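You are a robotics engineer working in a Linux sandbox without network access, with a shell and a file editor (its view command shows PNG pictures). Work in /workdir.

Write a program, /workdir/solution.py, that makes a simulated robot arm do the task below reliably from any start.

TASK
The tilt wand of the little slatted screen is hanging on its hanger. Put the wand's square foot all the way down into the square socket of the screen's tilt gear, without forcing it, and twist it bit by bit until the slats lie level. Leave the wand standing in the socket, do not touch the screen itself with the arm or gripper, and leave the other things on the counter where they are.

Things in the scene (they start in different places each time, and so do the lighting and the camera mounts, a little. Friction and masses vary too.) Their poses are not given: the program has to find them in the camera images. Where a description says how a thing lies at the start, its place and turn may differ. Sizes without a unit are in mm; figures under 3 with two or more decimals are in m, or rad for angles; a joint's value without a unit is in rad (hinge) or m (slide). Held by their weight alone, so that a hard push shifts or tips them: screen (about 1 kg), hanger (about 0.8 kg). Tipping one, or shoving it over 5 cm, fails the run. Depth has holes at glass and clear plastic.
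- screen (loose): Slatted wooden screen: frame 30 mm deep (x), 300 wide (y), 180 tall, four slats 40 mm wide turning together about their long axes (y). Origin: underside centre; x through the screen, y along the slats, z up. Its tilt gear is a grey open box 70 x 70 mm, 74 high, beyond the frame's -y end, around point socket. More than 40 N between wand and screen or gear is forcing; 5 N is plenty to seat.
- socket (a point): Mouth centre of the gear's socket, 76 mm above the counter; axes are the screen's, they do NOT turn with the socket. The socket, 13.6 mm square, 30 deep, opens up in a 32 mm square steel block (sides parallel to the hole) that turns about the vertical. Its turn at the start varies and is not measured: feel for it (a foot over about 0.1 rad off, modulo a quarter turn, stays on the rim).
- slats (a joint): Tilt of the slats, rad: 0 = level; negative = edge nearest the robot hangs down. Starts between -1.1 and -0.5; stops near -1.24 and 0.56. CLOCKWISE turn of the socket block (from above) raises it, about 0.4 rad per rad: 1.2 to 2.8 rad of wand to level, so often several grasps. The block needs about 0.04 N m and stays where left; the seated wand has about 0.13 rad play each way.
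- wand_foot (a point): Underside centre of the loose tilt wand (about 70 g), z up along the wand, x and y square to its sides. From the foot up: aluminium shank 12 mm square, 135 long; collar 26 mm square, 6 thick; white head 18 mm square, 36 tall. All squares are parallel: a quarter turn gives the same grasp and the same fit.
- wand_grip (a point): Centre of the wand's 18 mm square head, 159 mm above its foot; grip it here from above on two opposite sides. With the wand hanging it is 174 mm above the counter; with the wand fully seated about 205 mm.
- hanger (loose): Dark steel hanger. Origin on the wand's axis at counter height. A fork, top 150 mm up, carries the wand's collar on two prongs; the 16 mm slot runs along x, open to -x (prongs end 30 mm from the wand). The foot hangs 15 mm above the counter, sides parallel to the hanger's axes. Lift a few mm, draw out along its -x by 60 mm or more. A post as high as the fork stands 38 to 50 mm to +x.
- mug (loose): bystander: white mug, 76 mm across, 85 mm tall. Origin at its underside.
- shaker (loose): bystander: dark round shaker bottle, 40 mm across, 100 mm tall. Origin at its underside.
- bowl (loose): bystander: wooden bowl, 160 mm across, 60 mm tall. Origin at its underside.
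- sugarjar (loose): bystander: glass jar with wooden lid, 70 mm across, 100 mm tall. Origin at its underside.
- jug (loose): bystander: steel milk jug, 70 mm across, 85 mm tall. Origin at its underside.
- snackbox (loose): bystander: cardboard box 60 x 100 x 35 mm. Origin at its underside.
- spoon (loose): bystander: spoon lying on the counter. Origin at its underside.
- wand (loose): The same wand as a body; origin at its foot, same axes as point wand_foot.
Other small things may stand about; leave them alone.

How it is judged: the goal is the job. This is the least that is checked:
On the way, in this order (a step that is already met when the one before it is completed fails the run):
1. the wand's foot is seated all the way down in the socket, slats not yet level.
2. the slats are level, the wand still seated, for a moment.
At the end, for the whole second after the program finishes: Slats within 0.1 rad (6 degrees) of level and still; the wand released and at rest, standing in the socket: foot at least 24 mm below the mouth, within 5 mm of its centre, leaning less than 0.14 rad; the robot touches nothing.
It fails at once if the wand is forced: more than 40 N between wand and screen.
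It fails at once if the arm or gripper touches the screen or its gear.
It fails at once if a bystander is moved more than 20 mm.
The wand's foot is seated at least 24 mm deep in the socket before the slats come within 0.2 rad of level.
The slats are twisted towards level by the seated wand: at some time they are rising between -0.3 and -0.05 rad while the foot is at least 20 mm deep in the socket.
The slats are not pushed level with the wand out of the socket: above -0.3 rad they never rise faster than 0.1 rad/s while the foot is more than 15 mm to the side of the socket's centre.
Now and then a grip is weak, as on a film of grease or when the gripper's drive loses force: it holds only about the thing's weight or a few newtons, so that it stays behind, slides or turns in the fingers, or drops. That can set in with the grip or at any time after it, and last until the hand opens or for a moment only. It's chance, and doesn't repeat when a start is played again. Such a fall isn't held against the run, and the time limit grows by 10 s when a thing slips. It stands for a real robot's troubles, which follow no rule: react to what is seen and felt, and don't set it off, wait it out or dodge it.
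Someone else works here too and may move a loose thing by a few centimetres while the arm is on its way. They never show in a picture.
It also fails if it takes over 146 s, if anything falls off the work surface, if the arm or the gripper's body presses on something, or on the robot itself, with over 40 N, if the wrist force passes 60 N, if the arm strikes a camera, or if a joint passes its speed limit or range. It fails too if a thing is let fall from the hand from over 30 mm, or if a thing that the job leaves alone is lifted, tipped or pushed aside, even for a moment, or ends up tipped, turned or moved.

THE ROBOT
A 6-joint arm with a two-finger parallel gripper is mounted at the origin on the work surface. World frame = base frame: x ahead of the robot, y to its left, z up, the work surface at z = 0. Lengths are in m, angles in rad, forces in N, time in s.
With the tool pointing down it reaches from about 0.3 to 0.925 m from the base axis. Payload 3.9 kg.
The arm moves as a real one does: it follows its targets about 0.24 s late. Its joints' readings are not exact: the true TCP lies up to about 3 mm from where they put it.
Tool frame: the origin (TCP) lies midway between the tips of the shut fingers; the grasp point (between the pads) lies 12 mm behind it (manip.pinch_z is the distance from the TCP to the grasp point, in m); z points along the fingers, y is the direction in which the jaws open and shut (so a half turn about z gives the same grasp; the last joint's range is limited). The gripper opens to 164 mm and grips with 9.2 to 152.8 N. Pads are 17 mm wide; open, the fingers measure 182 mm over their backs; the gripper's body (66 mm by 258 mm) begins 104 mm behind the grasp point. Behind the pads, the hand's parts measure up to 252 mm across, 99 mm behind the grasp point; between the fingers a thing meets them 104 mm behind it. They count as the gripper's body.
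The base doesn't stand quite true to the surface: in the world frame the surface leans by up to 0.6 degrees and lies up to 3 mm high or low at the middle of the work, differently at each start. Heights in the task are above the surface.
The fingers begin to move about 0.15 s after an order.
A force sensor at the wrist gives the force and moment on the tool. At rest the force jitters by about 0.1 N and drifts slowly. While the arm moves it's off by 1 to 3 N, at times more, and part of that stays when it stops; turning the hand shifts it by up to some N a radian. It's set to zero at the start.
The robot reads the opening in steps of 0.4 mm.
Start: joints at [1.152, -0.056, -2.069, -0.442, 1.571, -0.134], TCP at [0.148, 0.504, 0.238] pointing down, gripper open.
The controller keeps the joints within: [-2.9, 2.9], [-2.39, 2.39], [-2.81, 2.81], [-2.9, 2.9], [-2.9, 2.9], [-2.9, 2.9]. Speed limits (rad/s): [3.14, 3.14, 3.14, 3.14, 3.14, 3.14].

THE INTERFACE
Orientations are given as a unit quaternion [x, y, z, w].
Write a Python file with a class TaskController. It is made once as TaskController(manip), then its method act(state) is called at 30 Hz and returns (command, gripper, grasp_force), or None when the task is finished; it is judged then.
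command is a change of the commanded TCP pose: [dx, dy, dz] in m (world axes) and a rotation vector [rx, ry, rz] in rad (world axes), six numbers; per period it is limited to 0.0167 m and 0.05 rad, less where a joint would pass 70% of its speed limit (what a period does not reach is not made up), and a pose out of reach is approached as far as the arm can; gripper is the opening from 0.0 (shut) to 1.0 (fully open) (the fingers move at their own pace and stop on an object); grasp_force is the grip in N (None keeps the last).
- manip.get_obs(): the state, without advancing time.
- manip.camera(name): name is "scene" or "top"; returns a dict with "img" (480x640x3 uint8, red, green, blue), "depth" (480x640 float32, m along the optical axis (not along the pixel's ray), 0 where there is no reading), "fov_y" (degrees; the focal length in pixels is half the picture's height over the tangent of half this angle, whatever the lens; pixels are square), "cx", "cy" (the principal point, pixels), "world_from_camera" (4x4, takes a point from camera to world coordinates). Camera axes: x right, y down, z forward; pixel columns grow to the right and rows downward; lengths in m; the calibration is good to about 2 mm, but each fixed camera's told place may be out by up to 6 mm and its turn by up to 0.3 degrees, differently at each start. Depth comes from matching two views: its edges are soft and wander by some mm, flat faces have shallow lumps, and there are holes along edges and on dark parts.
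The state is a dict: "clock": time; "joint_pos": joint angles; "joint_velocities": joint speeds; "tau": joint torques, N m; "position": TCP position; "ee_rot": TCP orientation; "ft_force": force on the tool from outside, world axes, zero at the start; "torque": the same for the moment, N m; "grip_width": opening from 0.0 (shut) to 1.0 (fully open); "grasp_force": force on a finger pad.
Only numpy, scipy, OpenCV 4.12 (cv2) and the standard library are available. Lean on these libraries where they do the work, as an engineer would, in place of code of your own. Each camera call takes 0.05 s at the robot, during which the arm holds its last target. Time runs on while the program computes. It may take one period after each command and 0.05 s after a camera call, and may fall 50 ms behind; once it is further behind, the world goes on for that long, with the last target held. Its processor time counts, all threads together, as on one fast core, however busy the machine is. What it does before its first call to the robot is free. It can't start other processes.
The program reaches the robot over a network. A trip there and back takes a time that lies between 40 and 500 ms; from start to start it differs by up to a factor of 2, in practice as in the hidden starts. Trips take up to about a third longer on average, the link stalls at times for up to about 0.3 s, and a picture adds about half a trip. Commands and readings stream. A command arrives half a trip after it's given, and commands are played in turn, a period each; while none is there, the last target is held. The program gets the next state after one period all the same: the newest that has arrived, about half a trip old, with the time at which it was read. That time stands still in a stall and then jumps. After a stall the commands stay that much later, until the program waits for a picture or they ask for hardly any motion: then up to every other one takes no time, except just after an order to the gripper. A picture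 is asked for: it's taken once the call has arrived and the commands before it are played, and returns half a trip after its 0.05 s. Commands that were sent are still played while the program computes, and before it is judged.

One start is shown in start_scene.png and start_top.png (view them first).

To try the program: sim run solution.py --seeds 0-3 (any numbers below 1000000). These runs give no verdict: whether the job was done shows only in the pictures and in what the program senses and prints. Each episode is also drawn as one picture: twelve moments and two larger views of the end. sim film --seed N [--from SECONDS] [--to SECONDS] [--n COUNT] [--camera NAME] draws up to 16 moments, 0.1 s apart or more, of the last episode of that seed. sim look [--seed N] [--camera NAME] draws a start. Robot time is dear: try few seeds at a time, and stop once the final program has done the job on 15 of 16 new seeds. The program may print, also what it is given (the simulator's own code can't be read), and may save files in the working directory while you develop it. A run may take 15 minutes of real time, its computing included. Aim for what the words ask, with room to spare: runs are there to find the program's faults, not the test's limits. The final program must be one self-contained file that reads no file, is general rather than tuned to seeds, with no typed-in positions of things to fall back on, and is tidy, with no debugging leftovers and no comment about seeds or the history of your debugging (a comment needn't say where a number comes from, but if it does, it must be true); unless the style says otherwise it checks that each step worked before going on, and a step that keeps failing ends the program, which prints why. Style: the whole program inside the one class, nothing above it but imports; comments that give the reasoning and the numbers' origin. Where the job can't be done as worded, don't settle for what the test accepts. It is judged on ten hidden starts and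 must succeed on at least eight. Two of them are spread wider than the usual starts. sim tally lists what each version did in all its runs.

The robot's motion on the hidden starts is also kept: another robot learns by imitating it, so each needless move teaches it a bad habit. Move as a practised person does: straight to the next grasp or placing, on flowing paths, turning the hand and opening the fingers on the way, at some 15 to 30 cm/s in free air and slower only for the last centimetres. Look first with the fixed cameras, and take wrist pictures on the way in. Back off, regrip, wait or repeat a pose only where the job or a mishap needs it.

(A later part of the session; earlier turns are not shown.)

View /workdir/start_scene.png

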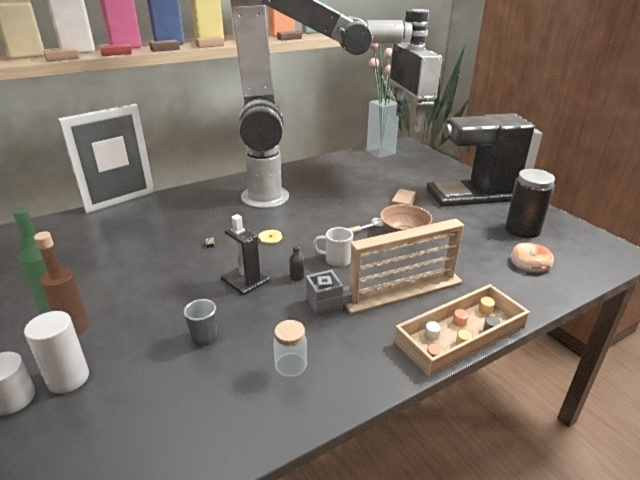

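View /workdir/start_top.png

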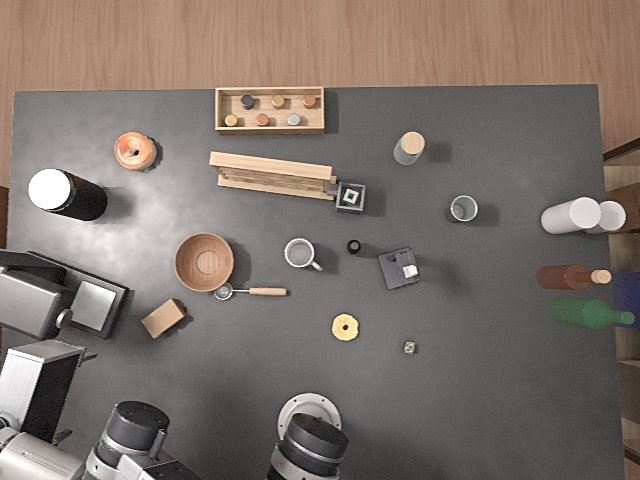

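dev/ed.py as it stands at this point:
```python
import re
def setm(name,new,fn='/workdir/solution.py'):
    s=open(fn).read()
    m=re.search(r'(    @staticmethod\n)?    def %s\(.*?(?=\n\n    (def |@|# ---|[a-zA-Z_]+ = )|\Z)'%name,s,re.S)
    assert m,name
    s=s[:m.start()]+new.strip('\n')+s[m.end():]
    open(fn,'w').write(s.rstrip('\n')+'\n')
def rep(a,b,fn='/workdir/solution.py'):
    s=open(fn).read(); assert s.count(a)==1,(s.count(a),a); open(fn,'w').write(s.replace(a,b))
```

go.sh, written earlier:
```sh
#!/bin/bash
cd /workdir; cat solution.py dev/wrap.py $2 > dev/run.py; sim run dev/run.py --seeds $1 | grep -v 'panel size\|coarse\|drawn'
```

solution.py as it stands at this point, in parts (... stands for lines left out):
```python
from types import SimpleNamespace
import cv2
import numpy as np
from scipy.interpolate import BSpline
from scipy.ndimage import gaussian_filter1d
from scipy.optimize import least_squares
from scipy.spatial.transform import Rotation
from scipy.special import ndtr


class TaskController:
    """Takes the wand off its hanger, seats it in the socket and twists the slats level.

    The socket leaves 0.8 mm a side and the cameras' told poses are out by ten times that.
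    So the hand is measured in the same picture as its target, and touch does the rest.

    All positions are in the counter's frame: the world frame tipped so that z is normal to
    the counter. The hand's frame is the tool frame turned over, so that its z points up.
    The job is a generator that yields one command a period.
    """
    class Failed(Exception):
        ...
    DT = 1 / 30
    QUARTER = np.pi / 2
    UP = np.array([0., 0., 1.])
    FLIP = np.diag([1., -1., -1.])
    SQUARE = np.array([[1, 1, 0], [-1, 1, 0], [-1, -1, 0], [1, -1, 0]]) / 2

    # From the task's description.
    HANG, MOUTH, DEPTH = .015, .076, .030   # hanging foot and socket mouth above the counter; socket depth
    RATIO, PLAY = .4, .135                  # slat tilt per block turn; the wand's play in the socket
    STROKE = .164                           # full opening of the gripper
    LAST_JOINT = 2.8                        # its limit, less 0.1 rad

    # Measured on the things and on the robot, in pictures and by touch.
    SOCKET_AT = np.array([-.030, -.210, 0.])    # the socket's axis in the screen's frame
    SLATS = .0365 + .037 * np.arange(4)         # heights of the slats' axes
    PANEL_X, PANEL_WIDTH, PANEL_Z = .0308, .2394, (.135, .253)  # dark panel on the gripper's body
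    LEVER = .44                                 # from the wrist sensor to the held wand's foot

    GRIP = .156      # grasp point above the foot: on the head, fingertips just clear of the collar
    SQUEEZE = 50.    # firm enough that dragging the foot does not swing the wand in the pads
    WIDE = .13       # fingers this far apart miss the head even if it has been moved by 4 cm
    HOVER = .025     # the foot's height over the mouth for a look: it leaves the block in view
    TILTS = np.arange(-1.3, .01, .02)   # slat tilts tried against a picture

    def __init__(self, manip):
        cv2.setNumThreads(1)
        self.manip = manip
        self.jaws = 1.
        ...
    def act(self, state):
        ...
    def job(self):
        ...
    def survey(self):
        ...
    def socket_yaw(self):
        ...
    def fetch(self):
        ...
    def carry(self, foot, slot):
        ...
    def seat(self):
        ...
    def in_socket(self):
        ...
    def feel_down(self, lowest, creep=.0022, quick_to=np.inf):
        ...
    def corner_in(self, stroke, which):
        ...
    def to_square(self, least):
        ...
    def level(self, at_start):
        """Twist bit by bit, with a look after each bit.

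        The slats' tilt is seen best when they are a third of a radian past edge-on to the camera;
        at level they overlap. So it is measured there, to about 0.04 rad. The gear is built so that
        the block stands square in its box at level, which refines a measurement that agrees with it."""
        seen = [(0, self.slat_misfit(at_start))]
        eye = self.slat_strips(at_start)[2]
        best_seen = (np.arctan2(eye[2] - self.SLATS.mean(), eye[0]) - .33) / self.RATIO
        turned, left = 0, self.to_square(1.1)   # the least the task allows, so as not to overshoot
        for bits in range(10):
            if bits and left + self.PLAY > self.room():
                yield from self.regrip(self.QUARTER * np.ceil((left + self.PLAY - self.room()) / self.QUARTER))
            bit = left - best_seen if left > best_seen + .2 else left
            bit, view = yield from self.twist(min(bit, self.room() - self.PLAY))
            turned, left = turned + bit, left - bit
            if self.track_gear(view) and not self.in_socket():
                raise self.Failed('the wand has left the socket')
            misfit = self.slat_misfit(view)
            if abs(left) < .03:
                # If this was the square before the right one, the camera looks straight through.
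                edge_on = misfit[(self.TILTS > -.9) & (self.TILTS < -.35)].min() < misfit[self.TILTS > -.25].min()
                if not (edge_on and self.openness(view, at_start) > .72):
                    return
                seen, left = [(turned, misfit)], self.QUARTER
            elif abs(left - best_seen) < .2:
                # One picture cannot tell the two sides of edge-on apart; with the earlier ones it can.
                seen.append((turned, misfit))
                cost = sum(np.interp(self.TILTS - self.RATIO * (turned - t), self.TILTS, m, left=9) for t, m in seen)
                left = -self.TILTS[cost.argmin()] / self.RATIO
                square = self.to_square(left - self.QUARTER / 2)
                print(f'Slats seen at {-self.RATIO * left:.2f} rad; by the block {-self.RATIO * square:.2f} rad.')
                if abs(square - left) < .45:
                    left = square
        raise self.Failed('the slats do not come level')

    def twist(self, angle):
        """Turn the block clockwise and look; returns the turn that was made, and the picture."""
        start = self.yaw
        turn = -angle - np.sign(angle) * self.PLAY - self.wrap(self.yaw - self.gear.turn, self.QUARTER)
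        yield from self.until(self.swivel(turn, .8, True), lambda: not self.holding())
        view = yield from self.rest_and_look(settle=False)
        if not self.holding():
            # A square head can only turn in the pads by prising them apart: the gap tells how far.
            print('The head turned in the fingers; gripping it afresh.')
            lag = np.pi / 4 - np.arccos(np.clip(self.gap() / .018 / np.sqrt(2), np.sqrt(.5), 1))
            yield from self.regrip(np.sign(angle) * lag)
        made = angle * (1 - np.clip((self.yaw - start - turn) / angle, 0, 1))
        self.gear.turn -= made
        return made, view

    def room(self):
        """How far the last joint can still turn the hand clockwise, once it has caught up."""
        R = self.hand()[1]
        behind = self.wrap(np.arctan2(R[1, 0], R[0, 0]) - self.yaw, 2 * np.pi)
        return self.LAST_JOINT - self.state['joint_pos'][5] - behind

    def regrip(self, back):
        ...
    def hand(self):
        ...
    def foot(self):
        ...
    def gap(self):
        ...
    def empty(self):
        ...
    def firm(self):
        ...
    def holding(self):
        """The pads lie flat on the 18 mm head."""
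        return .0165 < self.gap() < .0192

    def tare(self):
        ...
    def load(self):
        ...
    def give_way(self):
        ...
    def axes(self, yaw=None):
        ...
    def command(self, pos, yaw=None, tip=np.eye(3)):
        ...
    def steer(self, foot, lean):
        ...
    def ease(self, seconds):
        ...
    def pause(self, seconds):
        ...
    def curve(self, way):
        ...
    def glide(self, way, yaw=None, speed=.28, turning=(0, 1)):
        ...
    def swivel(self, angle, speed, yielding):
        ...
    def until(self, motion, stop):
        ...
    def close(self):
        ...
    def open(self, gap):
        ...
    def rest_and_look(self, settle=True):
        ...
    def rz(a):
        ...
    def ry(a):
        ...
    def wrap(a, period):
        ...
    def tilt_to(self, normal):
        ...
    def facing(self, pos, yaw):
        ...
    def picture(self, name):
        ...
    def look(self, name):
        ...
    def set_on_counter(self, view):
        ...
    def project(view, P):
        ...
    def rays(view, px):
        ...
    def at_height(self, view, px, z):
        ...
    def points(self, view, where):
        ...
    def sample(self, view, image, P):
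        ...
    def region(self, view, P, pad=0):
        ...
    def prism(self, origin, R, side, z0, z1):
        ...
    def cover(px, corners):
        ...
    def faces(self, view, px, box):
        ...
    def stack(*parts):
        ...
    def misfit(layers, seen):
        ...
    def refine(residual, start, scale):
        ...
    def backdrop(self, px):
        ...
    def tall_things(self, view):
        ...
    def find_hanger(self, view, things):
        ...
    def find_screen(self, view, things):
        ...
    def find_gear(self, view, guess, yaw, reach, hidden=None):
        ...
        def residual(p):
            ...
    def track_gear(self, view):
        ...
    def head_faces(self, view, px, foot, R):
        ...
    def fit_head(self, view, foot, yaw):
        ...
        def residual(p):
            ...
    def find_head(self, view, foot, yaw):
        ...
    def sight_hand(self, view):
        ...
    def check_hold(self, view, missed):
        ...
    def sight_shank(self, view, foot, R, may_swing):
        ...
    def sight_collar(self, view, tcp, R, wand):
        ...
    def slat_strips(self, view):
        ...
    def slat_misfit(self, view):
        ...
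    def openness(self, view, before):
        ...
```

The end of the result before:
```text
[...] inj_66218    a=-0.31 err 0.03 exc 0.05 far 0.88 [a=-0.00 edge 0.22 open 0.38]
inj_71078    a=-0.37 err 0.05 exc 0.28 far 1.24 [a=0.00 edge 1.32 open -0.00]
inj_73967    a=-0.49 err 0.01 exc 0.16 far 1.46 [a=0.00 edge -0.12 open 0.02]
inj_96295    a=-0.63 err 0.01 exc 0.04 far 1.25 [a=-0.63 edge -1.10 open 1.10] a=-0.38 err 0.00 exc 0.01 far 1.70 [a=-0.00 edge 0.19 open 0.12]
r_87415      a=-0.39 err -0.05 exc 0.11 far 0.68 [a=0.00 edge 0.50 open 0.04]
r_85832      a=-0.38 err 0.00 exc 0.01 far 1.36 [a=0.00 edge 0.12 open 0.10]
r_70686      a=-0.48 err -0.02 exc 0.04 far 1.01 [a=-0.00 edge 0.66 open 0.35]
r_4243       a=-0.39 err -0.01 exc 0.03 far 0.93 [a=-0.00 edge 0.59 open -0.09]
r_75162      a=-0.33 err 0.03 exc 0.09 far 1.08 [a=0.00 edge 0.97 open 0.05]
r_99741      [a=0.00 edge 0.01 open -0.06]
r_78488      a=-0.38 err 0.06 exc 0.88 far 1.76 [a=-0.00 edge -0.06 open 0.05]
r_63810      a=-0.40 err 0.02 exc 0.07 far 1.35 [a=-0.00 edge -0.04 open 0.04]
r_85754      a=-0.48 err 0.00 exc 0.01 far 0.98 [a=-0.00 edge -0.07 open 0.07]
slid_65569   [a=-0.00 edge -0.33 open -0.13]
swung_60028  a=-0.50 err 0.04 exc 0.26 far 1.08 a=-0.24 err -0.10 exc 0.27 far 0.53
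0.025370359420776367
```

```bash
cd /workdir && cat > dev/weak.py <<'E'
NAME='weak'
class TaskController(Logged):
    n=0; k=0
    def close(s):
        r=yield from super().close(); s.n+=1; return r
    def firm(s):
        if s.n==1 and s.jaws==0:
            s.k+=1
            if 6<s.k<9 and not getattr(s,'done',0): s.done=1; return False
        return super().firm()
E
dev/go.sh 29 dev/weak.py; dev/go.sh 31-34
```

```text
seed 29: ran (45.47 s, 0.17 s of it while the program computed)
  peaks (forces smoothed over 0.04 s; joint_speed as a share of its limit): {'wrist_N': 12.44, 'joint_speed': 0.42}
  printed:
    6.9 hand True [10.4646 -2.4872 -2.123 ]
    6.9 head ([0.1779 0.2779 2.123 ] -0.0004657)
    8.9 close True 17.9
    The grip on the wand did not hold; trying again.
    11.7 hand True [10.3065 -2.7296 -2.3274]
    11.7 head ([0.0464 0.5672 0.2045] 0.02301)
    13.8 close True 17.9
    17.7 hand True [ 9.8767 -4.5705 -2.5921]
    20.6 feel True -0.8 [0.0618 0.0691]
    24.7 corner True
    26.6 feel False -7.3 [-0.0566  0.1159]
    29.6 feel True -30.5 [ 0.1898 -0.1179]
    33.5 twist 1.146 1.146
    37.2 close True 17.9
    39.1 twist 0.4082 0.4082
    Slats seen at -0.48 rad; by the block -0.47 rad.
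    41.9 twist 1.163 1.163
    Done: the slats are level and the wand stands in the socket.
    key 96542
1 run
seed 31: ran (33.74 s, 0.21 s of it while the program computed)
  peaks (forces smoothed over 0.04 s; joint_speed as a share of its limit): {'wrist_N': 11.35, 'joint_speed': 0.42}
  printed:
    6.6 hand True [-5.4066 -1.1112  4.781 ]
    6.6 head ([-7.906  -2.3379 -4.781 ] -0.02072)
    8.7 close True 17.9
    13.0 hand True [-7.2216 -1.8423  5.4341]
    16.2 feel False -2.0 [-1.9607 -1.2242]
    17.7 feel False -6.6 [-1.9882 -1.2914]
    20.8 feel True -30.1 [-1.5576 -1.2037]
    24.1 twist 0.806 0.806
    Slats seen at -0.46 rad; by the block -0.50 rad.
    27.5 close True 17.9
    30.4 twist 1.258 1.258
    Done: the slats are level and the wand stands in the socket.
    key 60028
seed 32: ran (33.1 s, 0.18 s of it while the program computed)
  peaks (forces smoothed over 0.04 s; joint_speed as a share of its limit): {'wrist_N': 13.9, 'joint_speed': 0.26}
  printed:
    6.5 hand True [-2.4535 -0.1942  0.309 ]
    6.5 head ([  2.0011 -10.7252  -0.309 ] 0.0091)
    8.6 close True 17.9
    12.6 hand True [-3.7992 -1.7416 -1.3995]
    15.8 feel True -1.7 [-0.9236 -1.4597]
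    19.5 corner True
    20.9 feel False -8.4 [-0.7107 -0.8895]
    23.8 feel True -31.3 [-0.5772 -0.8881]
    27.4 twist 1.007 1.007
    Slats seen at -0.40 rad; by the block -0.34 rad.
    29.8 twist 0.8554 0.8554
    Done: the slats are level and the wand stands in the socket.
    key 80935
seed 33: ran (38.04 s, 0.16 s of it while the program computed)
  peaks (forces smoothed over 0.04 s; joint_speed as a share of its limit): {'wrist_N': 15.62, 'joint_speed': 0.42}
  printed:
    7.1 hand True [-0.823   2.6068 -3.2799]
    7.1 head ([ 2.8326 -1.7942  3.2799] -0.03713)
    9.2 close True 17.9
    12.9 hand True [ 0.178   0.6453 -3.8913]
    16.5 feel False -2.0 [ 0.1791 -1.8571]
    18.2 feel False -6.5 [ 0.1887 -1.8315]
    21.8 feel True -30.6 [ 0.6237 -1.8944]
    26.2 twist 1.149 1.149
    Slats seen at -0.42 rad; by the block -0.40 rad.
    30.0 close True 17.9
    32.7 twist 1.002 0.9204
    34.4 twist 0.08121 0.08121
    Done: the slats are level and the wand stands in the socket.
    key 1527
seed 34: ran (37.61 s, 0.21 s of it while the program computed)
  peaks (forces smoothed over 0.04 s; joint_speed as a share of its limit): {'wrist_N': 15.75, 'joint_speed': 0.51}
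  printed:
    7.0 hand True [-5.2078  0.7456  2.8733]
    7.0 head ([ 1.481   2.3688 -2.8733] 0.02475)
    9.3 close True 17.9
    13.6 hand True [-5.6413  0.6974  2.7815]
    17.2 feel False -2.1 [-1.094  -0.4791]
    18.8 feel False -6.6 [-1.0997 -0.4965]
    22.3 feel True -30.3 [-0.6525 -0.5872]
    27.4 twist 1.6 1.6
    Slats seen at -0.36 rad; by the block -0.34 rad.
    31.3 close True 17.9
    33.9 twist 0.8476 0.8476
    Done: the slats are level and the wand stands in the socket.
    key 74814
4 run
```

```bash
cd /workdir && python3 - <<'E'
import pickle,numpy as np
d=pickle.load(open('data/r_1527.pkl','rb'))
for l in d['log']:
    st=l[3]
    if 29.8<st['clock']<34.5: print('%.2f'%st['clock'],l[0].split('/')[-1],'%.3f %.3f'%(l[2],st['joint_pos'][5]),'%.1f %.1f'%(st['grip_width']*164,st['grasp_force']),np.round(st['ft_force'],1),np.round(st['torque'],3))
E
```

```text
29.90 pause -0.642 0.531 25.1 0.0 [ 0.2 -0.7 -0.5] [-0.018 -0.004  0.004]
29.93 pause -0.642 0.531 20.3 0.0 [ 0.3 -0.5 -0.5] [-0.014 -0.013  0.003]
29.97 pause -0.642 0.531 17.9 49.6 [-0.4 -1.7  0.2] [-0.268  0.249  0.006]
30.00 pause -0.642 0.531 17.9 49.6 [-0.1 -0.8  0. ] [-0.149  0.174  0.007]
30.03 until -0.642 0.530 17.9 49.6 [ 0.  -0.7  0.2] [-0.136  0.152  0.009]
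30.03 until -0.643 0.530 17.9 49.6 [ 0.  -0.7  0.2] [-0.136  0.152  0.009]
30.07 until -0.646 0.530 17.9 49.6 [-0.  -0.5  0.1] [-0.137  0.15   0.006]
30.10 until -0.651 0.530 17.9 49.6 [-0.2 -0.6  0.1] [-0.143  0.142  0.009]
30.13 until -0.660 0.530 17.5 49.9 [-0.4 -1.5 -0. ] [-0.43   0.256  0.052]
30.17 until -0.671 0.530 17.9 15.8 [-0.7 -1.1  0.3] [-0.308  0.25   0.038]
30.20 until -0.687 0.530 17.9 5.1 [-0.1 -0.8 -0. ] [-0.139  0.12   0.032]
30.23 until -0.705 0.530 17.9 1.9 [ 0.1 -0.5 -0.4] [-0.076  0.053  0.026]
30.38 until -0.727 0.530 17.9 1.3 [ 0.2 -0.4 -0.4] [-0.054  0.034  0.022]
30.41 until -0.751 0.530 17.9 1.3 [ 0.2 -0.7 -0.2] [-0.06  0.03  0.02]
30.44 until -0.777 0.530 17.9 1.3 [ 0.2 -0.5 -0.3] [-0.06   0.027  0.013]
30.48 until -0.804 0.530 17.9 1.3 [ 0.2 -0.4 -0.2] [-0.05   0.037  0.018]
30.50 until -0.831 0.530 17.9 1.3 [ 0.2 -0.5 -0.3] [-0.055  0.023  0.009]
30.53 until -0.859 0.530 17.9 1.3 [ 0.2 -0.5 -0.2] [-0.051  0.025  0.019]
30.57 until -0.886 0.530 17.9 1.3 [ 0.  -0.4 -0.3] [-0.05   0.024  0.022]
30.60 until -0.913 0.530 17.9 1.3 [ 0.  -0.4 -0.2] [-0.052  0.023  0.023]
30.63 until -0.940 0.530 17.9 1.3 [ 0.3 -0.4 -0.4] [-0.067  0.028  0.014]
30.67 until -0.967 0.530 17.9 1.3 [ 0.2 -0.6 -0.3] [-0.066  0.032  0.028]
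30.70 until -0.994 0.530 17.9 1.3 [ 0.2 -0.4 -0.4] [-0.055  0.031  0.017]
30.72 until -1.021 0.530 17.9 1.3 [ 0.1 -0.4 -0.3] [-0.052  0.032  0.028]
30.75 until -1.048 0.530 17.9 1.3 [ 0.2 -0.6 -0.2] [-0.058  0.032  0.015]
30.78 until -1.075 0.530 17.9 1.3 [ 0.2 -0.5 -0.4] [-0.059  0.03   0.016]
30.82 until -1.102 0.530 17.9 1.3 [ 0.3 -0.4 -0.3] [-0.062  0.025  0.019]
30.85 until -1.129 0.530 17.9 1.3 [ 0.1 -0.5 -0.3] [-0.064  0.03   0.016]
30.88 until -1.156 0.530 17.9 1.3 [ 0.1 -0.4 -0.4] [-0.059  0.028  0.034]
30.92 until -1.183 0.530 17.9 1.3 [ 0.1 -0.4 -0.4] [-0.07   0.029  0.026]
30.97 until -1.210 0.530 17.9 1.3 [ 0.2 -0.6 -0.2] [-0.073  0.028  0.02 ]
31.00 until -1.238 0.532 18.3 1.3 [ 0.1 -0.6 -0.1] [-0.071  0.041  0.029]
31.03 until -1.265 0.536 18.3 1.3 [0.  0.1 0.1] [-0.08  0.03  0.03]
31.07 until -1.292 0.542 18.3 1.3 [-0.6 -0.   0.4] [-0.068  0.025  0.031]
31.10 until -1.319 0.549 18.3 1.3 [-0.6 -0.3  0.3] [-0.06   0.021  0.029]
31.13 until -1.346 0.559 18.3 1.3 [-0.9 -0.3  0.3] [-0.059  0.022  0.024]
31.16 until -1.373 0.568 18.7 1.3 [-0.2 -0.4  0. ] [-0.061  0.01   0.035]
31.16 until -1.400 0.568 18.7 1.3 [-0.2 -0.4  0. ] [-0.061  0.01   0.035]
31.16 until -1.427 0.568 18.7 1.3 [-0.2 -0.4  0. ] [-0.061  0.01   0.035]
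31.19 until -1.454 0.582 18.7 1.3 [ 0.4  0.1 -0.5] [-0.056  0.016  0.033]
31.23 until -1.481 0.598 19.1 1.3 [ 0.1  0.3 -0.2] [-0.054  0.013  0.035]
31.26 until -1.504 0.617 19.5 1.3 [ 0.3  0.2 -0.2] [-0.066 -0.002  0.029]
31.29 until -1.524 0.638 19.5 1.3 [ 0.6  0.3 -0.1] [-0.057 -0.021  0.025]
31.32 until -1.539 0.659 19.9 1.3 [0.  0.7 0.2] [-0.069 -0.022  0.032]
31.36 until -1.551 0.683 20.3 1.3 [ 1.2 -0.   0.5] [-0.086 -0.025  0.031]
31.38 until -1.558 0.700 20.3 1.3 [ 0.  -0.1  0.2] [-0.086 -0.028  0.015]
31.42 until -1.562 0.725 19.1 47.7 [-0.2 -0.9 -0. ] [-0.201  0.252  0.051]
31.45 pause -1.562 0.750 19.1 47.7 [ 0.3 -0.8 -0.2] [-0.224  0.253  0.056]
31.48 pause -1.562 0.776 19.1 47.7 [-0.2 -0.8 -1. ] [-0.219  0.27   0.054]
31.52 pause -1.562 0.802 19.1 47.7 [-0.3 -1.3 -1.2] [-0.217  0.28   0.044]
31.55 pause -1.562 0.828 19.1 47.7 [-1.  -1.8 -0.7] [-0.229  0.275  0.048]
31.58 pause -1.562 0.854 19.1 47.7 [-0.9 -2.4 -0.8] [-0.225  0.286  0.061]
31.68 pause -1.562 0.935 19.1 47.7 [-0.9 -0.9  0.2] [-0.229  0.306  0.05 ]
31.72 pause -1.562 0.961 19.1 47.7 [-1.1 -1.7 -0.5] [-0.233  0.302  0.047]
31.75 pause -1.562 0.988 19.1 47.7 [-1.7 -1.  -1.2] [-0.233  0.301  0.055]
31.78 pause -1.562 1.015 19.1 47.7 [-2.3 -1.1 -0. ] [-0.229  0.299  0.05 ]
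31.82 until -1.562 1.042 19.1 47.7 [-0.8 -0.5 -0. ] [-0.232  0.311  0.056]
32.72 until -1.563 1.449 19.1 47.7 [-0.4 -1.5  2.4] [-0.331  0.063  0.047]
32.74 until -1.565 1.449 19.1 47.7 [-0.2 -1.5  2.7] [-0.333  0.042  0.044]
32.74 until -1.569 1.449 19.1 47.7 [-0.2 -1.5  2.7] [-0.333  0.042  0.044]
32.74 until -1.576 1.449 19.1 47.7 [-0.2 -1.5  2.7] [-0.333  0.042  0.044]
32.74 until -1.584 1.449 19.1 47.7 [-0.2 -1.5  2.7] [-0.333  0.042  0.044]
32.76 until -1.596 1.449 19.1 47.7 [-0.2 -1.2  2.7] [-0.337  0.04   0.039]
32.79 until -1.610 1.449 19.1 47.7 [ 0.1 -1.3  3. ] [-0.328  0.034  0.045]
32.83 until -1.621 1.450 19.1 47.7 [-0.1 -1.3  3.3] [-0.315  0.036  0.047]
32.86 until -1.630 1.450 19.1 47.7 [-0.  -1.3  3.5] [-0.311  0.017  0.055]
32.89 until -1.637 1.450 19.1 47.7 [-0.  -1.5  2.9] [-0.316  0.025  0.044]
32.92 until -1.641 1.450 19.1 47.7 [ 0.  -1.3  3. ] [-0.316  0.01   0.044]
32.96 until -1.643 1.450 19.1 47.7 [ 0.1 -1.3  2.7] [-0.321 -0.003  0.05 ]
33.08 until -1.643 1.450 19.1 47.7 [ 0.1 -1.3  2. ] [-0.308 -0.005  0.05 ]
33.11 until -1.644 1.450 19.1 47.7 [ 0.2 -1.3  2. ] [-0.322 -0.013  0.034]
33.14 pause -1.644 1.450 19.1 47.7 [ 0.1 -1.2  1.7] [-0.315 -0.02   0.038]
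33.17 pause -1.644 1.450 19.1 47.7 [-0.  -1.4  1.7] [-0.311 -0.012  0.047]
33.31 pause -1.644 1.450 19.1 47.7 [-0.2 -1.3  1.3] [-0.304 -0.017  0.047]
33.34 pause -1.644 1.450 19.1 47.7 [ 0.1 -1.2  1.2] [-0.301 -0.023  0.044]
33.38 pause -1.644 1.450 19.1 47.7 [ 0.  -1.1  1.1] [-0.304 -0.017  0.051]
33.41 pause -1.644 1.450 19.1 47.7 [ 0.  -1.3  0.9] [-0.308 -0.027  0.04 ]
33.42 pause -1.644 1.450 19.1 47.7 [ 0.1 -1.4  1. ] [-0.303 -0.01   0.037]
33.42 pause -1.644 1.450 19.1 47.7 [ 0.1 -1.4  1. ] [-0.303 -0.01   0.037]
33.45 pause -1.644 1.450 19.1 47.7 [ 0.  -1.1  0.9] [-0.294 -0.009  0.053]
33.48 pause -1.644 1.450 19.1 47.7 [ 0.1 -1.3  0.9] [-0.293 -0.011  0.034]
34.42 pause -1.644 1.531 19.1 47.7 [-0.3 -1.  -0.6] [-0.228  0.075  0.049]
34.45 pause -1.644 1.531 19.1 47.7 [-0.3 -1.  -0.7] [-0.21   0.067  0.04 ]
34.48 pause -1.644 1.531 19.1 47.7 [-0.1 -1.1 -0.7] [-0.217  0.071  0.042]
```

```bash
cd /workdir && python3 - <<'E'
import sys; sys.path.insert(0,'dev')
from ed import *
rep('''        """The pads lie flat on the 18 mm head."""
        return .0165 < self.gap() < .0192''','''        """The pads press flat on the 18 mm head."""
        return self.firm() and .0165 < self.gap() < .0189''')
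rep("The head turned in the fingers; gripping it afresh.","The grip gave way during the twist; gripping afresh.")
rep("RATIO, PLAY = .4, .135                  #","RATIO, PLAY = .4, .13                   #")
rep("the cameras' told poses are out by ten times that","the cameras' told poses may be out by ten times that")
rep("""to about 0.04 rad. The gear is built so that
        the block stands square in its box at level, which refines a measurement that agrees with it.""","""to about 0.05 rad. With the slats level the block
        is seen to stand square in its box, which refines a measurement that agrees with it.""")
E
cat > dev/weak2.py <<'E'
NAME='weak'
class TaskController(Logged):
    t0=None; over=False
    def twist(s,a):
        if s.t0 is None: s.t0=s.state['clock']
        return (yield from super().twist(a))
    def act(s,st):
        r=super().act(st)
        if s.t0 is not None and s.jaws>0: s.over=True
        if r is not None and s.t0 is not None and not s.over: return r[0],r[1],9.2
        return r
E
dev/go.sh 34 dev/weak2.py; sed -n 60,250p solution.py
```

```text
seed 34: ran (42.08 s, 0.16 s of it while the program computed)
  peaks (forces smoothed over 0.04 s; joint_speed as a share of its limit): {'wrist_N': 15.49, 'joint_speed': 0.51}
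  printed:
    7.0 hand True [-5.2078  0.7456  2.8733]
    7.0 head ([ 1.481   2.3688 -2.8733] 0.02475)
    9.2 close True 17.9
    13.5 hand True [-5.8329  0.8598  2.697 ]
    17.1 feel False -2.0 [-1.2119 -0.3508]
    18.7 feel False -6.6 [-1.1755 -0.3801]
    22.3 feel True -30.5 [-0.7905 -0.4956]
    The grip gave way during the twist; gripping afresh.
    28.4 close True 17.9
    28.4 twist 1.6 0.3024
    32.3 close True 17.9
    35.4 twist 1.297 1.297
    Slats seen at -0.36 rad; by the block -0.34 rad.
    38.2 twist 0.8475 0.8475
    Done: the slats are level and the wand stands in the socket.
    key 74814
1 run
        except self.Failed as why:
            print('Stopped:', why)
        except StopIteration:
            print('Done: the slats are level and the wand stands in the socket.')
        return None

    # ------------------------------------------------------------------------------ the job

    def job(self):
        self.survey()
        yield from self.fetch()
        view = yield from self.seat()
        yield from self.level(view)
        yield from self.open(.05)
        yield from self.glide([self.pos + .07 * self.UP], speed=.2)

    def survey(self):
        """Find the counter, the wand and the socket before the arm gets in the top camera's way."""
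        self.first = {name: self.picture(name) for name in ('top', 'scene')}
        self.lean = self.tilt_to(np.mean([self.set_on_counter(v) for v in self.first.values()], 0))
        top, scene = self.first.values()
        for _ in range(3):
            things = list(self.tall_things(top))
            self.hanger, plan = self.find_hanger(top, things), self.find_screen(top, things)
            self.gear = plan and self.find_gear(scene, plan.mouth, plan.yaw, .03)
            if self.hanger and self.gear:
                break
            top, scene = self.look('top'), self.look('scene')
        else:
            raise self.Failed('cannot see the ' + ('tilt gear' if self.hanger else 'wand on its hanger'))
        # Places are kept as the scene camera sees them, as only it can watch the hand at work.
        # The top camera sees the block face on, so it has most of the say on its turn.
        self.gear.turn = plan.turn + .25 * self.wrap(self.gear.turn - plan.turn, self.QUARTER)
        self.gear.yaw = (self.gear.yaw + plan.yaw) / 2
        self.wand_by_top = self.hanger[0] - plan.mouth + self.gear.mouth
        self.shift = np.zeros(3)    # a place as the scene camera sees it, less the same as the robot reads it
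        self.pos, R = self.hand()
        self.sent = self.lean @ R @ self.FLIP
        self.yaw, self.pitch = np.arctan2(R[1, 0], R[0, 0]), 0.

    def socket_yaw(self):
        """The hand's yaw for seating: square to the block, its panel showing to the scene camera,
        and if possible with room in the last joint for the whole twist."""
        x, y, _ = mouth = self.gear.mouth
        twist = self.to_square(1.3) + self.PLAY
        base = np.arctan2(y, x) - np.arcsin(.07 / np.hypot(x, y))   # the wrist is 70 mm off the arm's plane
        options = [a for a in self.gear.turn + np.arange(-4, 5) * self.QUARTER if self.facing(mouth, a) < .95]
        return min(options, key=lambda a: self.facing(mouth, a) + (base - a + twist > self.LAST_JOINT))

    def fetch(self):
        """Grip the head and carry the wand to above the socket."""
        foot, slot = self.hanger
        reach = (self.GRIP - self.manip.pinch_z) * self.UP
        # The less the hand turns between hanger and socket, the more the sighting errors cancel.
        yaw = min(slot + np.arange(-4, 5) * self.QUARTER,
                  key=lambda a: abs(a - self.socket_yaw()) + 9 * (self.facing(foot, a) > .9))
        mid = (self.pos + foot)[:2] / 2
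        # The way leads well clear of the base and over the screen, then straight down.
        way = [np.r_[mid * max(1, .45 / np.hypot(*mid)), .3], foot + reach + .11 * self.UP]
        for _ in range(4):
            # Stop 15 mm short, more than the first look can be out, with the head between the fingers.
            self.jaws = self.WIDE / self.STROKE
            yield from self.glide(way + [foot + reach + .015 * self.UP], yaw)
            for _ in range(3):
                view = yield from self.rest_and_look()
                head = self.sight_hand(view) and self.find_head(view, foot + self.shift, slot)
                if head:
                    break
            else:
                raise self.Failed('the wand is not to be seen on its hanger')
            drift, turned = head[0] - self.wand_by_top, self.wrap(head[1] - slot, self.QUARTER)
            moved = np.linalg.norm(drift) > .008
            if moved or abs(turned) > .18:      # otherwise the top camera's yaw is the better one
                slot, yaw = slot + turned, yaw + turned
            # Two more estimates of the shift at the socket: this one, and by way of the top camera.
            self.shifts = [self.shift] if moved else [self.shift, self.shift - drift]
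            foot = head[0] - self.shift
            yield from self.glide([self.pos + foot + reach - self.hand()[0]], yaw, speed=.1)
            if (yield from self.close()):
                tcp, R = self.hand()
                self.held = R.T @ (foot - tcp) * [1, 0, 1]      # the foot in the hand; the jaws centre it in y
                gripped = self.pos
                # A grip that is felt to fade is renewed as long as the fork is just below the collar.
                if (yield from self.until(self.carry(foot, slot), lambda: self.empty() or (
                        not self.firm() and np.linalg.norm(self.pos - gripped) < .012))):
                    return
            print('The grip on the wand did not hold; trying again.')
            yield from self.open(self.WIDE)
            away = np.hypot(*(self.pos - foot)[:2]) > .015
            way = [np.r_[self.pos[:2], max(self.pos[2], .27)], foot + reach + .11 * self.UP] if away else []
        raise self.Failed('the wand does not stay in the hand')

    def carry(self, foot, slot):
        """Up, out of the slot and across. The foot passes 4 cm over the tallest bystander,
        or over the fork if the way to the socket leads back past it."""
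        yaw = self.socket_yaw()
        above = self.gear.mouth - self.shift + self.HOVER * self.UP - self.axes(yaw) @ self.held
        out = (self.pos - .075 * self.rz(slot)[:, 0])[:2]
        fork = foot + np.mgrid[-.03:.051:.01, -.02:.021:.02, 0:1].reshape(3, -1).T @ self.rz(slot).T
        for height in (.14, .185):
            z = height - self.held[2]
            way = [self.pos + .05 * self.UP, np.r_[out, z - .03], np.r_[.7 * out + .3 * above[:2], z + .005],
                   np.r_[above[:2], z], above]
            beyond_slot = self.curve(way)[80:, None, :2]
            if np.linalg.norm(beyond_slot - fork[:, :2], axis=2).min() > .028:
                break
        yield from self.glide(way, yaw, speed=.25, turning=(.25, .95))

    def seat(self):
        """Put the foot on the socket's bottom; returns the picture that confirms it."""
        slid = 0.
        for attempt in range(5):
            view = yield from self.rest_and_look()
            if self.empty():
                raise self.Failed('the wand has fallen from the hand')
            if self.facing(self.pos, self.yaw) < 1.1:
                self.sight_hand(view)
            if not self.track_gear(view):
                continue
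            self.slack = self.pos - self.hand()[0]      # what the servos leave between order and reading
            aside, slide = yield from self.check_hold(view, missed=attempt > 0)
            slid += slide
            # Each estimate of the shift is good to about 1.2 mm and their mean to about 0.8 mm.
            # After a miss only what is seen now counts.
            shift = np.mean([self.shift + aside] + ([] if attempt else self.shifts), 0)
            rim = self.gear.mouth - np.r_[shift[:2], self.shift[2]]
            # A block's turn that was seen wrong keeps the foot on the rim, so later tries vary it.
            yaw = self.yaw + self.wrap(self.gear.turn + (0, 0, .07, -.07, 0)[attempt] - self.yaw, self.QUARTER)
            aim = rim + self.slack - self.axes(yaw) @ self.held
            # How much early or late the foot may touch: a slide is seen only roughly, and may be imagined.
            early, late = (.005, .002 + slid) if slid else (.002, .002)
            self.tare()
            yield from self.glide([np.r_[aim[:2], max(self.pos[2], aim[2] + self.HOVER)],
                                   aim + (early + .01) * self.UP, aim + early * self.UP], yaw, speed=.08)
            top, inside = rim[2], True
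            if (yield from self.feel_down(top - late)):
                top, early, late = self.foot()[2], .002, .002
                inside = yield from self.corner_in(.0035 + .001 * attempt, attempt)
            # A weak grip lets the wand ride up by some 4 mm, to its collar, while the foot is still
            # on the rim: go fast only when deeper than that.
            bottom = top - self.DEPTH
            if (inside and not (yield from self.feel_down(top - late - .0045, .0036))
                    and (yield from self.feel_down(bottom - late - .005, quick_to=bottom + early))
                    and self.foot()[2] < bottom + early + .002):
                # The floor beside the block is as deep as the socket, so touch alone is no proof.
                view = yield from self.rest_and_look(settle=False)
                if self.track_gear(view) and self.in_socket():
                    return view
            # Next time the hand stands a quarter turn on, so that a swing of the wand that pointed
            # at the camera shows.
            print('The foot missed the socket; trying again.')
            yaw = self.socket_yaw() + (0 if attempt % 2 else self.QUARTER)
            hover = self.gear.mouth - self.shift + self.HOVER * self.UP - self.axes(yaw) @ self.held
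            lifted = np.r_[self.pos[:2], hover[2]]
            yield from self.glide([lifted], speed=.1)
            yield from self.glide([hover], yaw, speed=.1)
        raise self.Failed('the foot does not go into the socket')

    def in_socket(self):
        return np.hypot(*(self.foot() + self.shift - self.gear.mouth)[:2]) < .012

    def feel_down(self, lowest, creep=.0022, quick_to=np.inf):
        """Lower the foot until it touches (True) or reaches `lowest` (False).

        Order and reading are up to 0.85 s apart and the arm yields 1 mm to 8.5 N, so a touch at
        the usual creep peaks near 15 N. Above `quick_to` nothing is expected and it goes faster."""
        speed = creep
        while self.foot()[2] > lowest:
            if self.load()[2] > 2.5:
                yield self.command(np.r_[self.pos[:2], self.hand()[0][2]])
                return True
            free = max((self.pos + self.axes() @ self.held)[2] - quick_to, 0)
            speed = np.clip(min(speed + .06 * self.DT, np.sqrt(.1 * free)), creep, .025)
            yield self.command(self.pos + self.give_way() - speed * self.DT * self.UP)
        return False

    def corner_in(self, stroke, which):
        """The foot is on the rim. Tip the wand so that one corner dips into the hole, and drag it
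        towards the hole's corner: the walls guide it until it drops. Then stand it upright."""
        start, top = self.pos + self.axes() @ self.held, self.foot()[2]
        away = self.gear.yaw - self.QUARTER     # the first try leans the hand away from the screen
        corner = self.rz(away + self.wrap(self.yaw + np.pi / 4 - away, self.QUARTER) + which * self.QUARTER)[:, 0]
        tip = .1 * corner                       # dips the corner by over 0.5 mm, yet the foot still fits
        back = np.r_[(start - stroke * corner)[:2], top - .001]     # presses with about 6 N
        for s in self.ease(1.1):
            yield self.steer(start + s * (back - start) + .0025 * np.sin(np.pi * s) * self.UP, s * tip)
        # The foot trails by about 2 mm; the wait at the end lets the readings catch up.
        drag = np.arange(0, 2 * stroke + .002, .0035 * self.DT)
        for travel in np.r_[np.zeros(6), drag, np.full(30, drag[-1])]:
            aim = back + travel * corner
            yield self.steer(aim, tip)
```

```bash
cd /workdir && python3 - <<'E'
import sys; sys.path.insert(0,'dev')
from ed import *
rep("""            if bits and left + self.PLAY > self.room():
                yield from self.regrip(self.QUARTER * np.ceil((left + self.PLAY - self.room()) / self.QUARTER))
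""","""            back = np.sign(left) * self.lag()
            if bits:
                back += self.QUARTER * max(np.ceil((left + self.PLAY - self.room() - back) / self.QUARTER), 0)
            if not self.holding():
                print('The grip has given way; gripping afresh.')
            if back or not self.holding():
                yield from self.regrip(back)
""")
setm('twist','''
    def twist(self, angle):
        """Turn the block clockwise and look; returns the turn that was made, and the picture."""
        end = self.yaw - angle - np.sign(angle) * self.PLAY - self.wrap(self.yaw - self.gear.turn, self.QUARTER)
        yield from self.until(self.swivel(end - self.yaw, .8, True), lambda: not self.holding())
        view = yield from self.rest_and_look(settle=False)
        made = np.sign(angle) * max(abs(angle) - abs(self.yaw - end) - self.lag(), 0)
        self.gear.turn -= made
        return made, view

    def lag(self):
        """How far the head has turned in the pads. Being square, it prises them apart to do so."""
        if self.gap() < self.FLAT[1]:
            return 0.
        return np.pi / 4 - np.arccos(min(self.gap() / .018 / np.sqrt(2), 1))
''')
rep('''        """The pads press flat on the 18 mm head."""
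        return self.firm() and .0165 < self.gap() < .0189''','''        return self.firm() and self.FLAT[0] < self.gap() < self.FLAT[1]''')
rep("""    WIDE = .13 ""","""    FLAT = .0165, .0189     # gaps that mean the pads lie flat on the 18 mm head
    WIDE = .13 """)
rep("""    GRIP = .156      # grasp""","""    GRIP = .156             # grasp""")
rep("SQUEEZE = 50.    #","SQUEEZE = 50.           #")
rep("WIDE = .13       #","WIDE = .13              #")
rep("HOVER = .025     #","HOVER = .025            #")
E
sed -n 28,50p solution.py; dev/go.sh 34 dev/weak2.py; awk 'length>120' solution.py; python3 -m pyflakes solution.py 2>&1 | head
```

```text
    UP = np.array([0., 0., 1.])
    FLIP = np.diag([1., -1., -1.])
    SQUARE = np.array([[1, 1, 0], [-1, 1, 0], [-1, -1, 0], [1, -1, 0]]) / 2

    # From the task's description.
    HANG, MOUTH, DEPTH = .015, .076, .030   # hanging foot and socket mouth above the counter; socket depth
    RATIO, PLAY = .4, .13                   # slat tilt per block turn; the wand's play in the socket
    STROKE = .164                           # full opening of the gripper
    LAST_JOINT = 2.8                        # its limit, less 0.1 rad

    # Measured on the things and on the robot, in pictures and by touch.
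    SOCKET_AT = np.array([-.030, -.210, 0.])    # the socket's axis in the screen's frame
    SLATS = .0365 + .037 * np.arange(4)         # heights of the slats' axes
    PANEL_X, PANEL_WIDTH, PANEL_Z = .0308, .2394, (.135, .253)  # dark panel on the gripper's body
    LEVER = .44                                 # from the wrist sensor to the held wand's foot

    GRIP = .156             # grasp point above the foot: on the head, fingertips just clear of the collar
    SQUEEZE = 50.           # firm enough that dragging the foot does not swing the wand in the pads
    FLAT = .0165, .0189     # gaps that mean the pads lie flat on the 18 mm head
    WIDE = .13              # fingers this far apart miss the head even if it has been moved by 4 cm
    HOVER = .025            # the foot's height over the mouth for a look: it leaves the block in view
    TILTS = np.arange(-1.3, .01, .02)   # slat tilts tried against a picture

seed 34: ran (39.45 s, 0.23 s of it while the program computed)
  peaks (forces smoothed over 0.04 s; joint_speed as a share of its limit): {'wrist_N': 15.71, 'joint_speed': 0.51}
  printed:
    7.0 hand True [-5.2078  0.7456  2.8733]
    7.0 head ([ 1.481   2.3688 -2.8733] 0.02475)
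    9.2 close True 17.9
    13.5 hand True [-5.8329  0.8598  2.697 ]
    17.1 feel False -2.0 [-1.201  -0.3707]
    18.7 feel False -6.5 [-1.1825 -0.3768]
    22.3 feel True -30.5 [-0.6813 -0.4709]
    25.8 twist 1.6 0.3024
    The grip has given way; gripping afresh.
    29.7 close True 17.9
    32.9 twist 1.297 1.297
    Slats seen at -0.36 rad; by the block -0.34 rad.
    35.7 twist 0.8474 0.8474
    Done: the slats are level and the wand stands in the socket.
    key 74814
1 run
```

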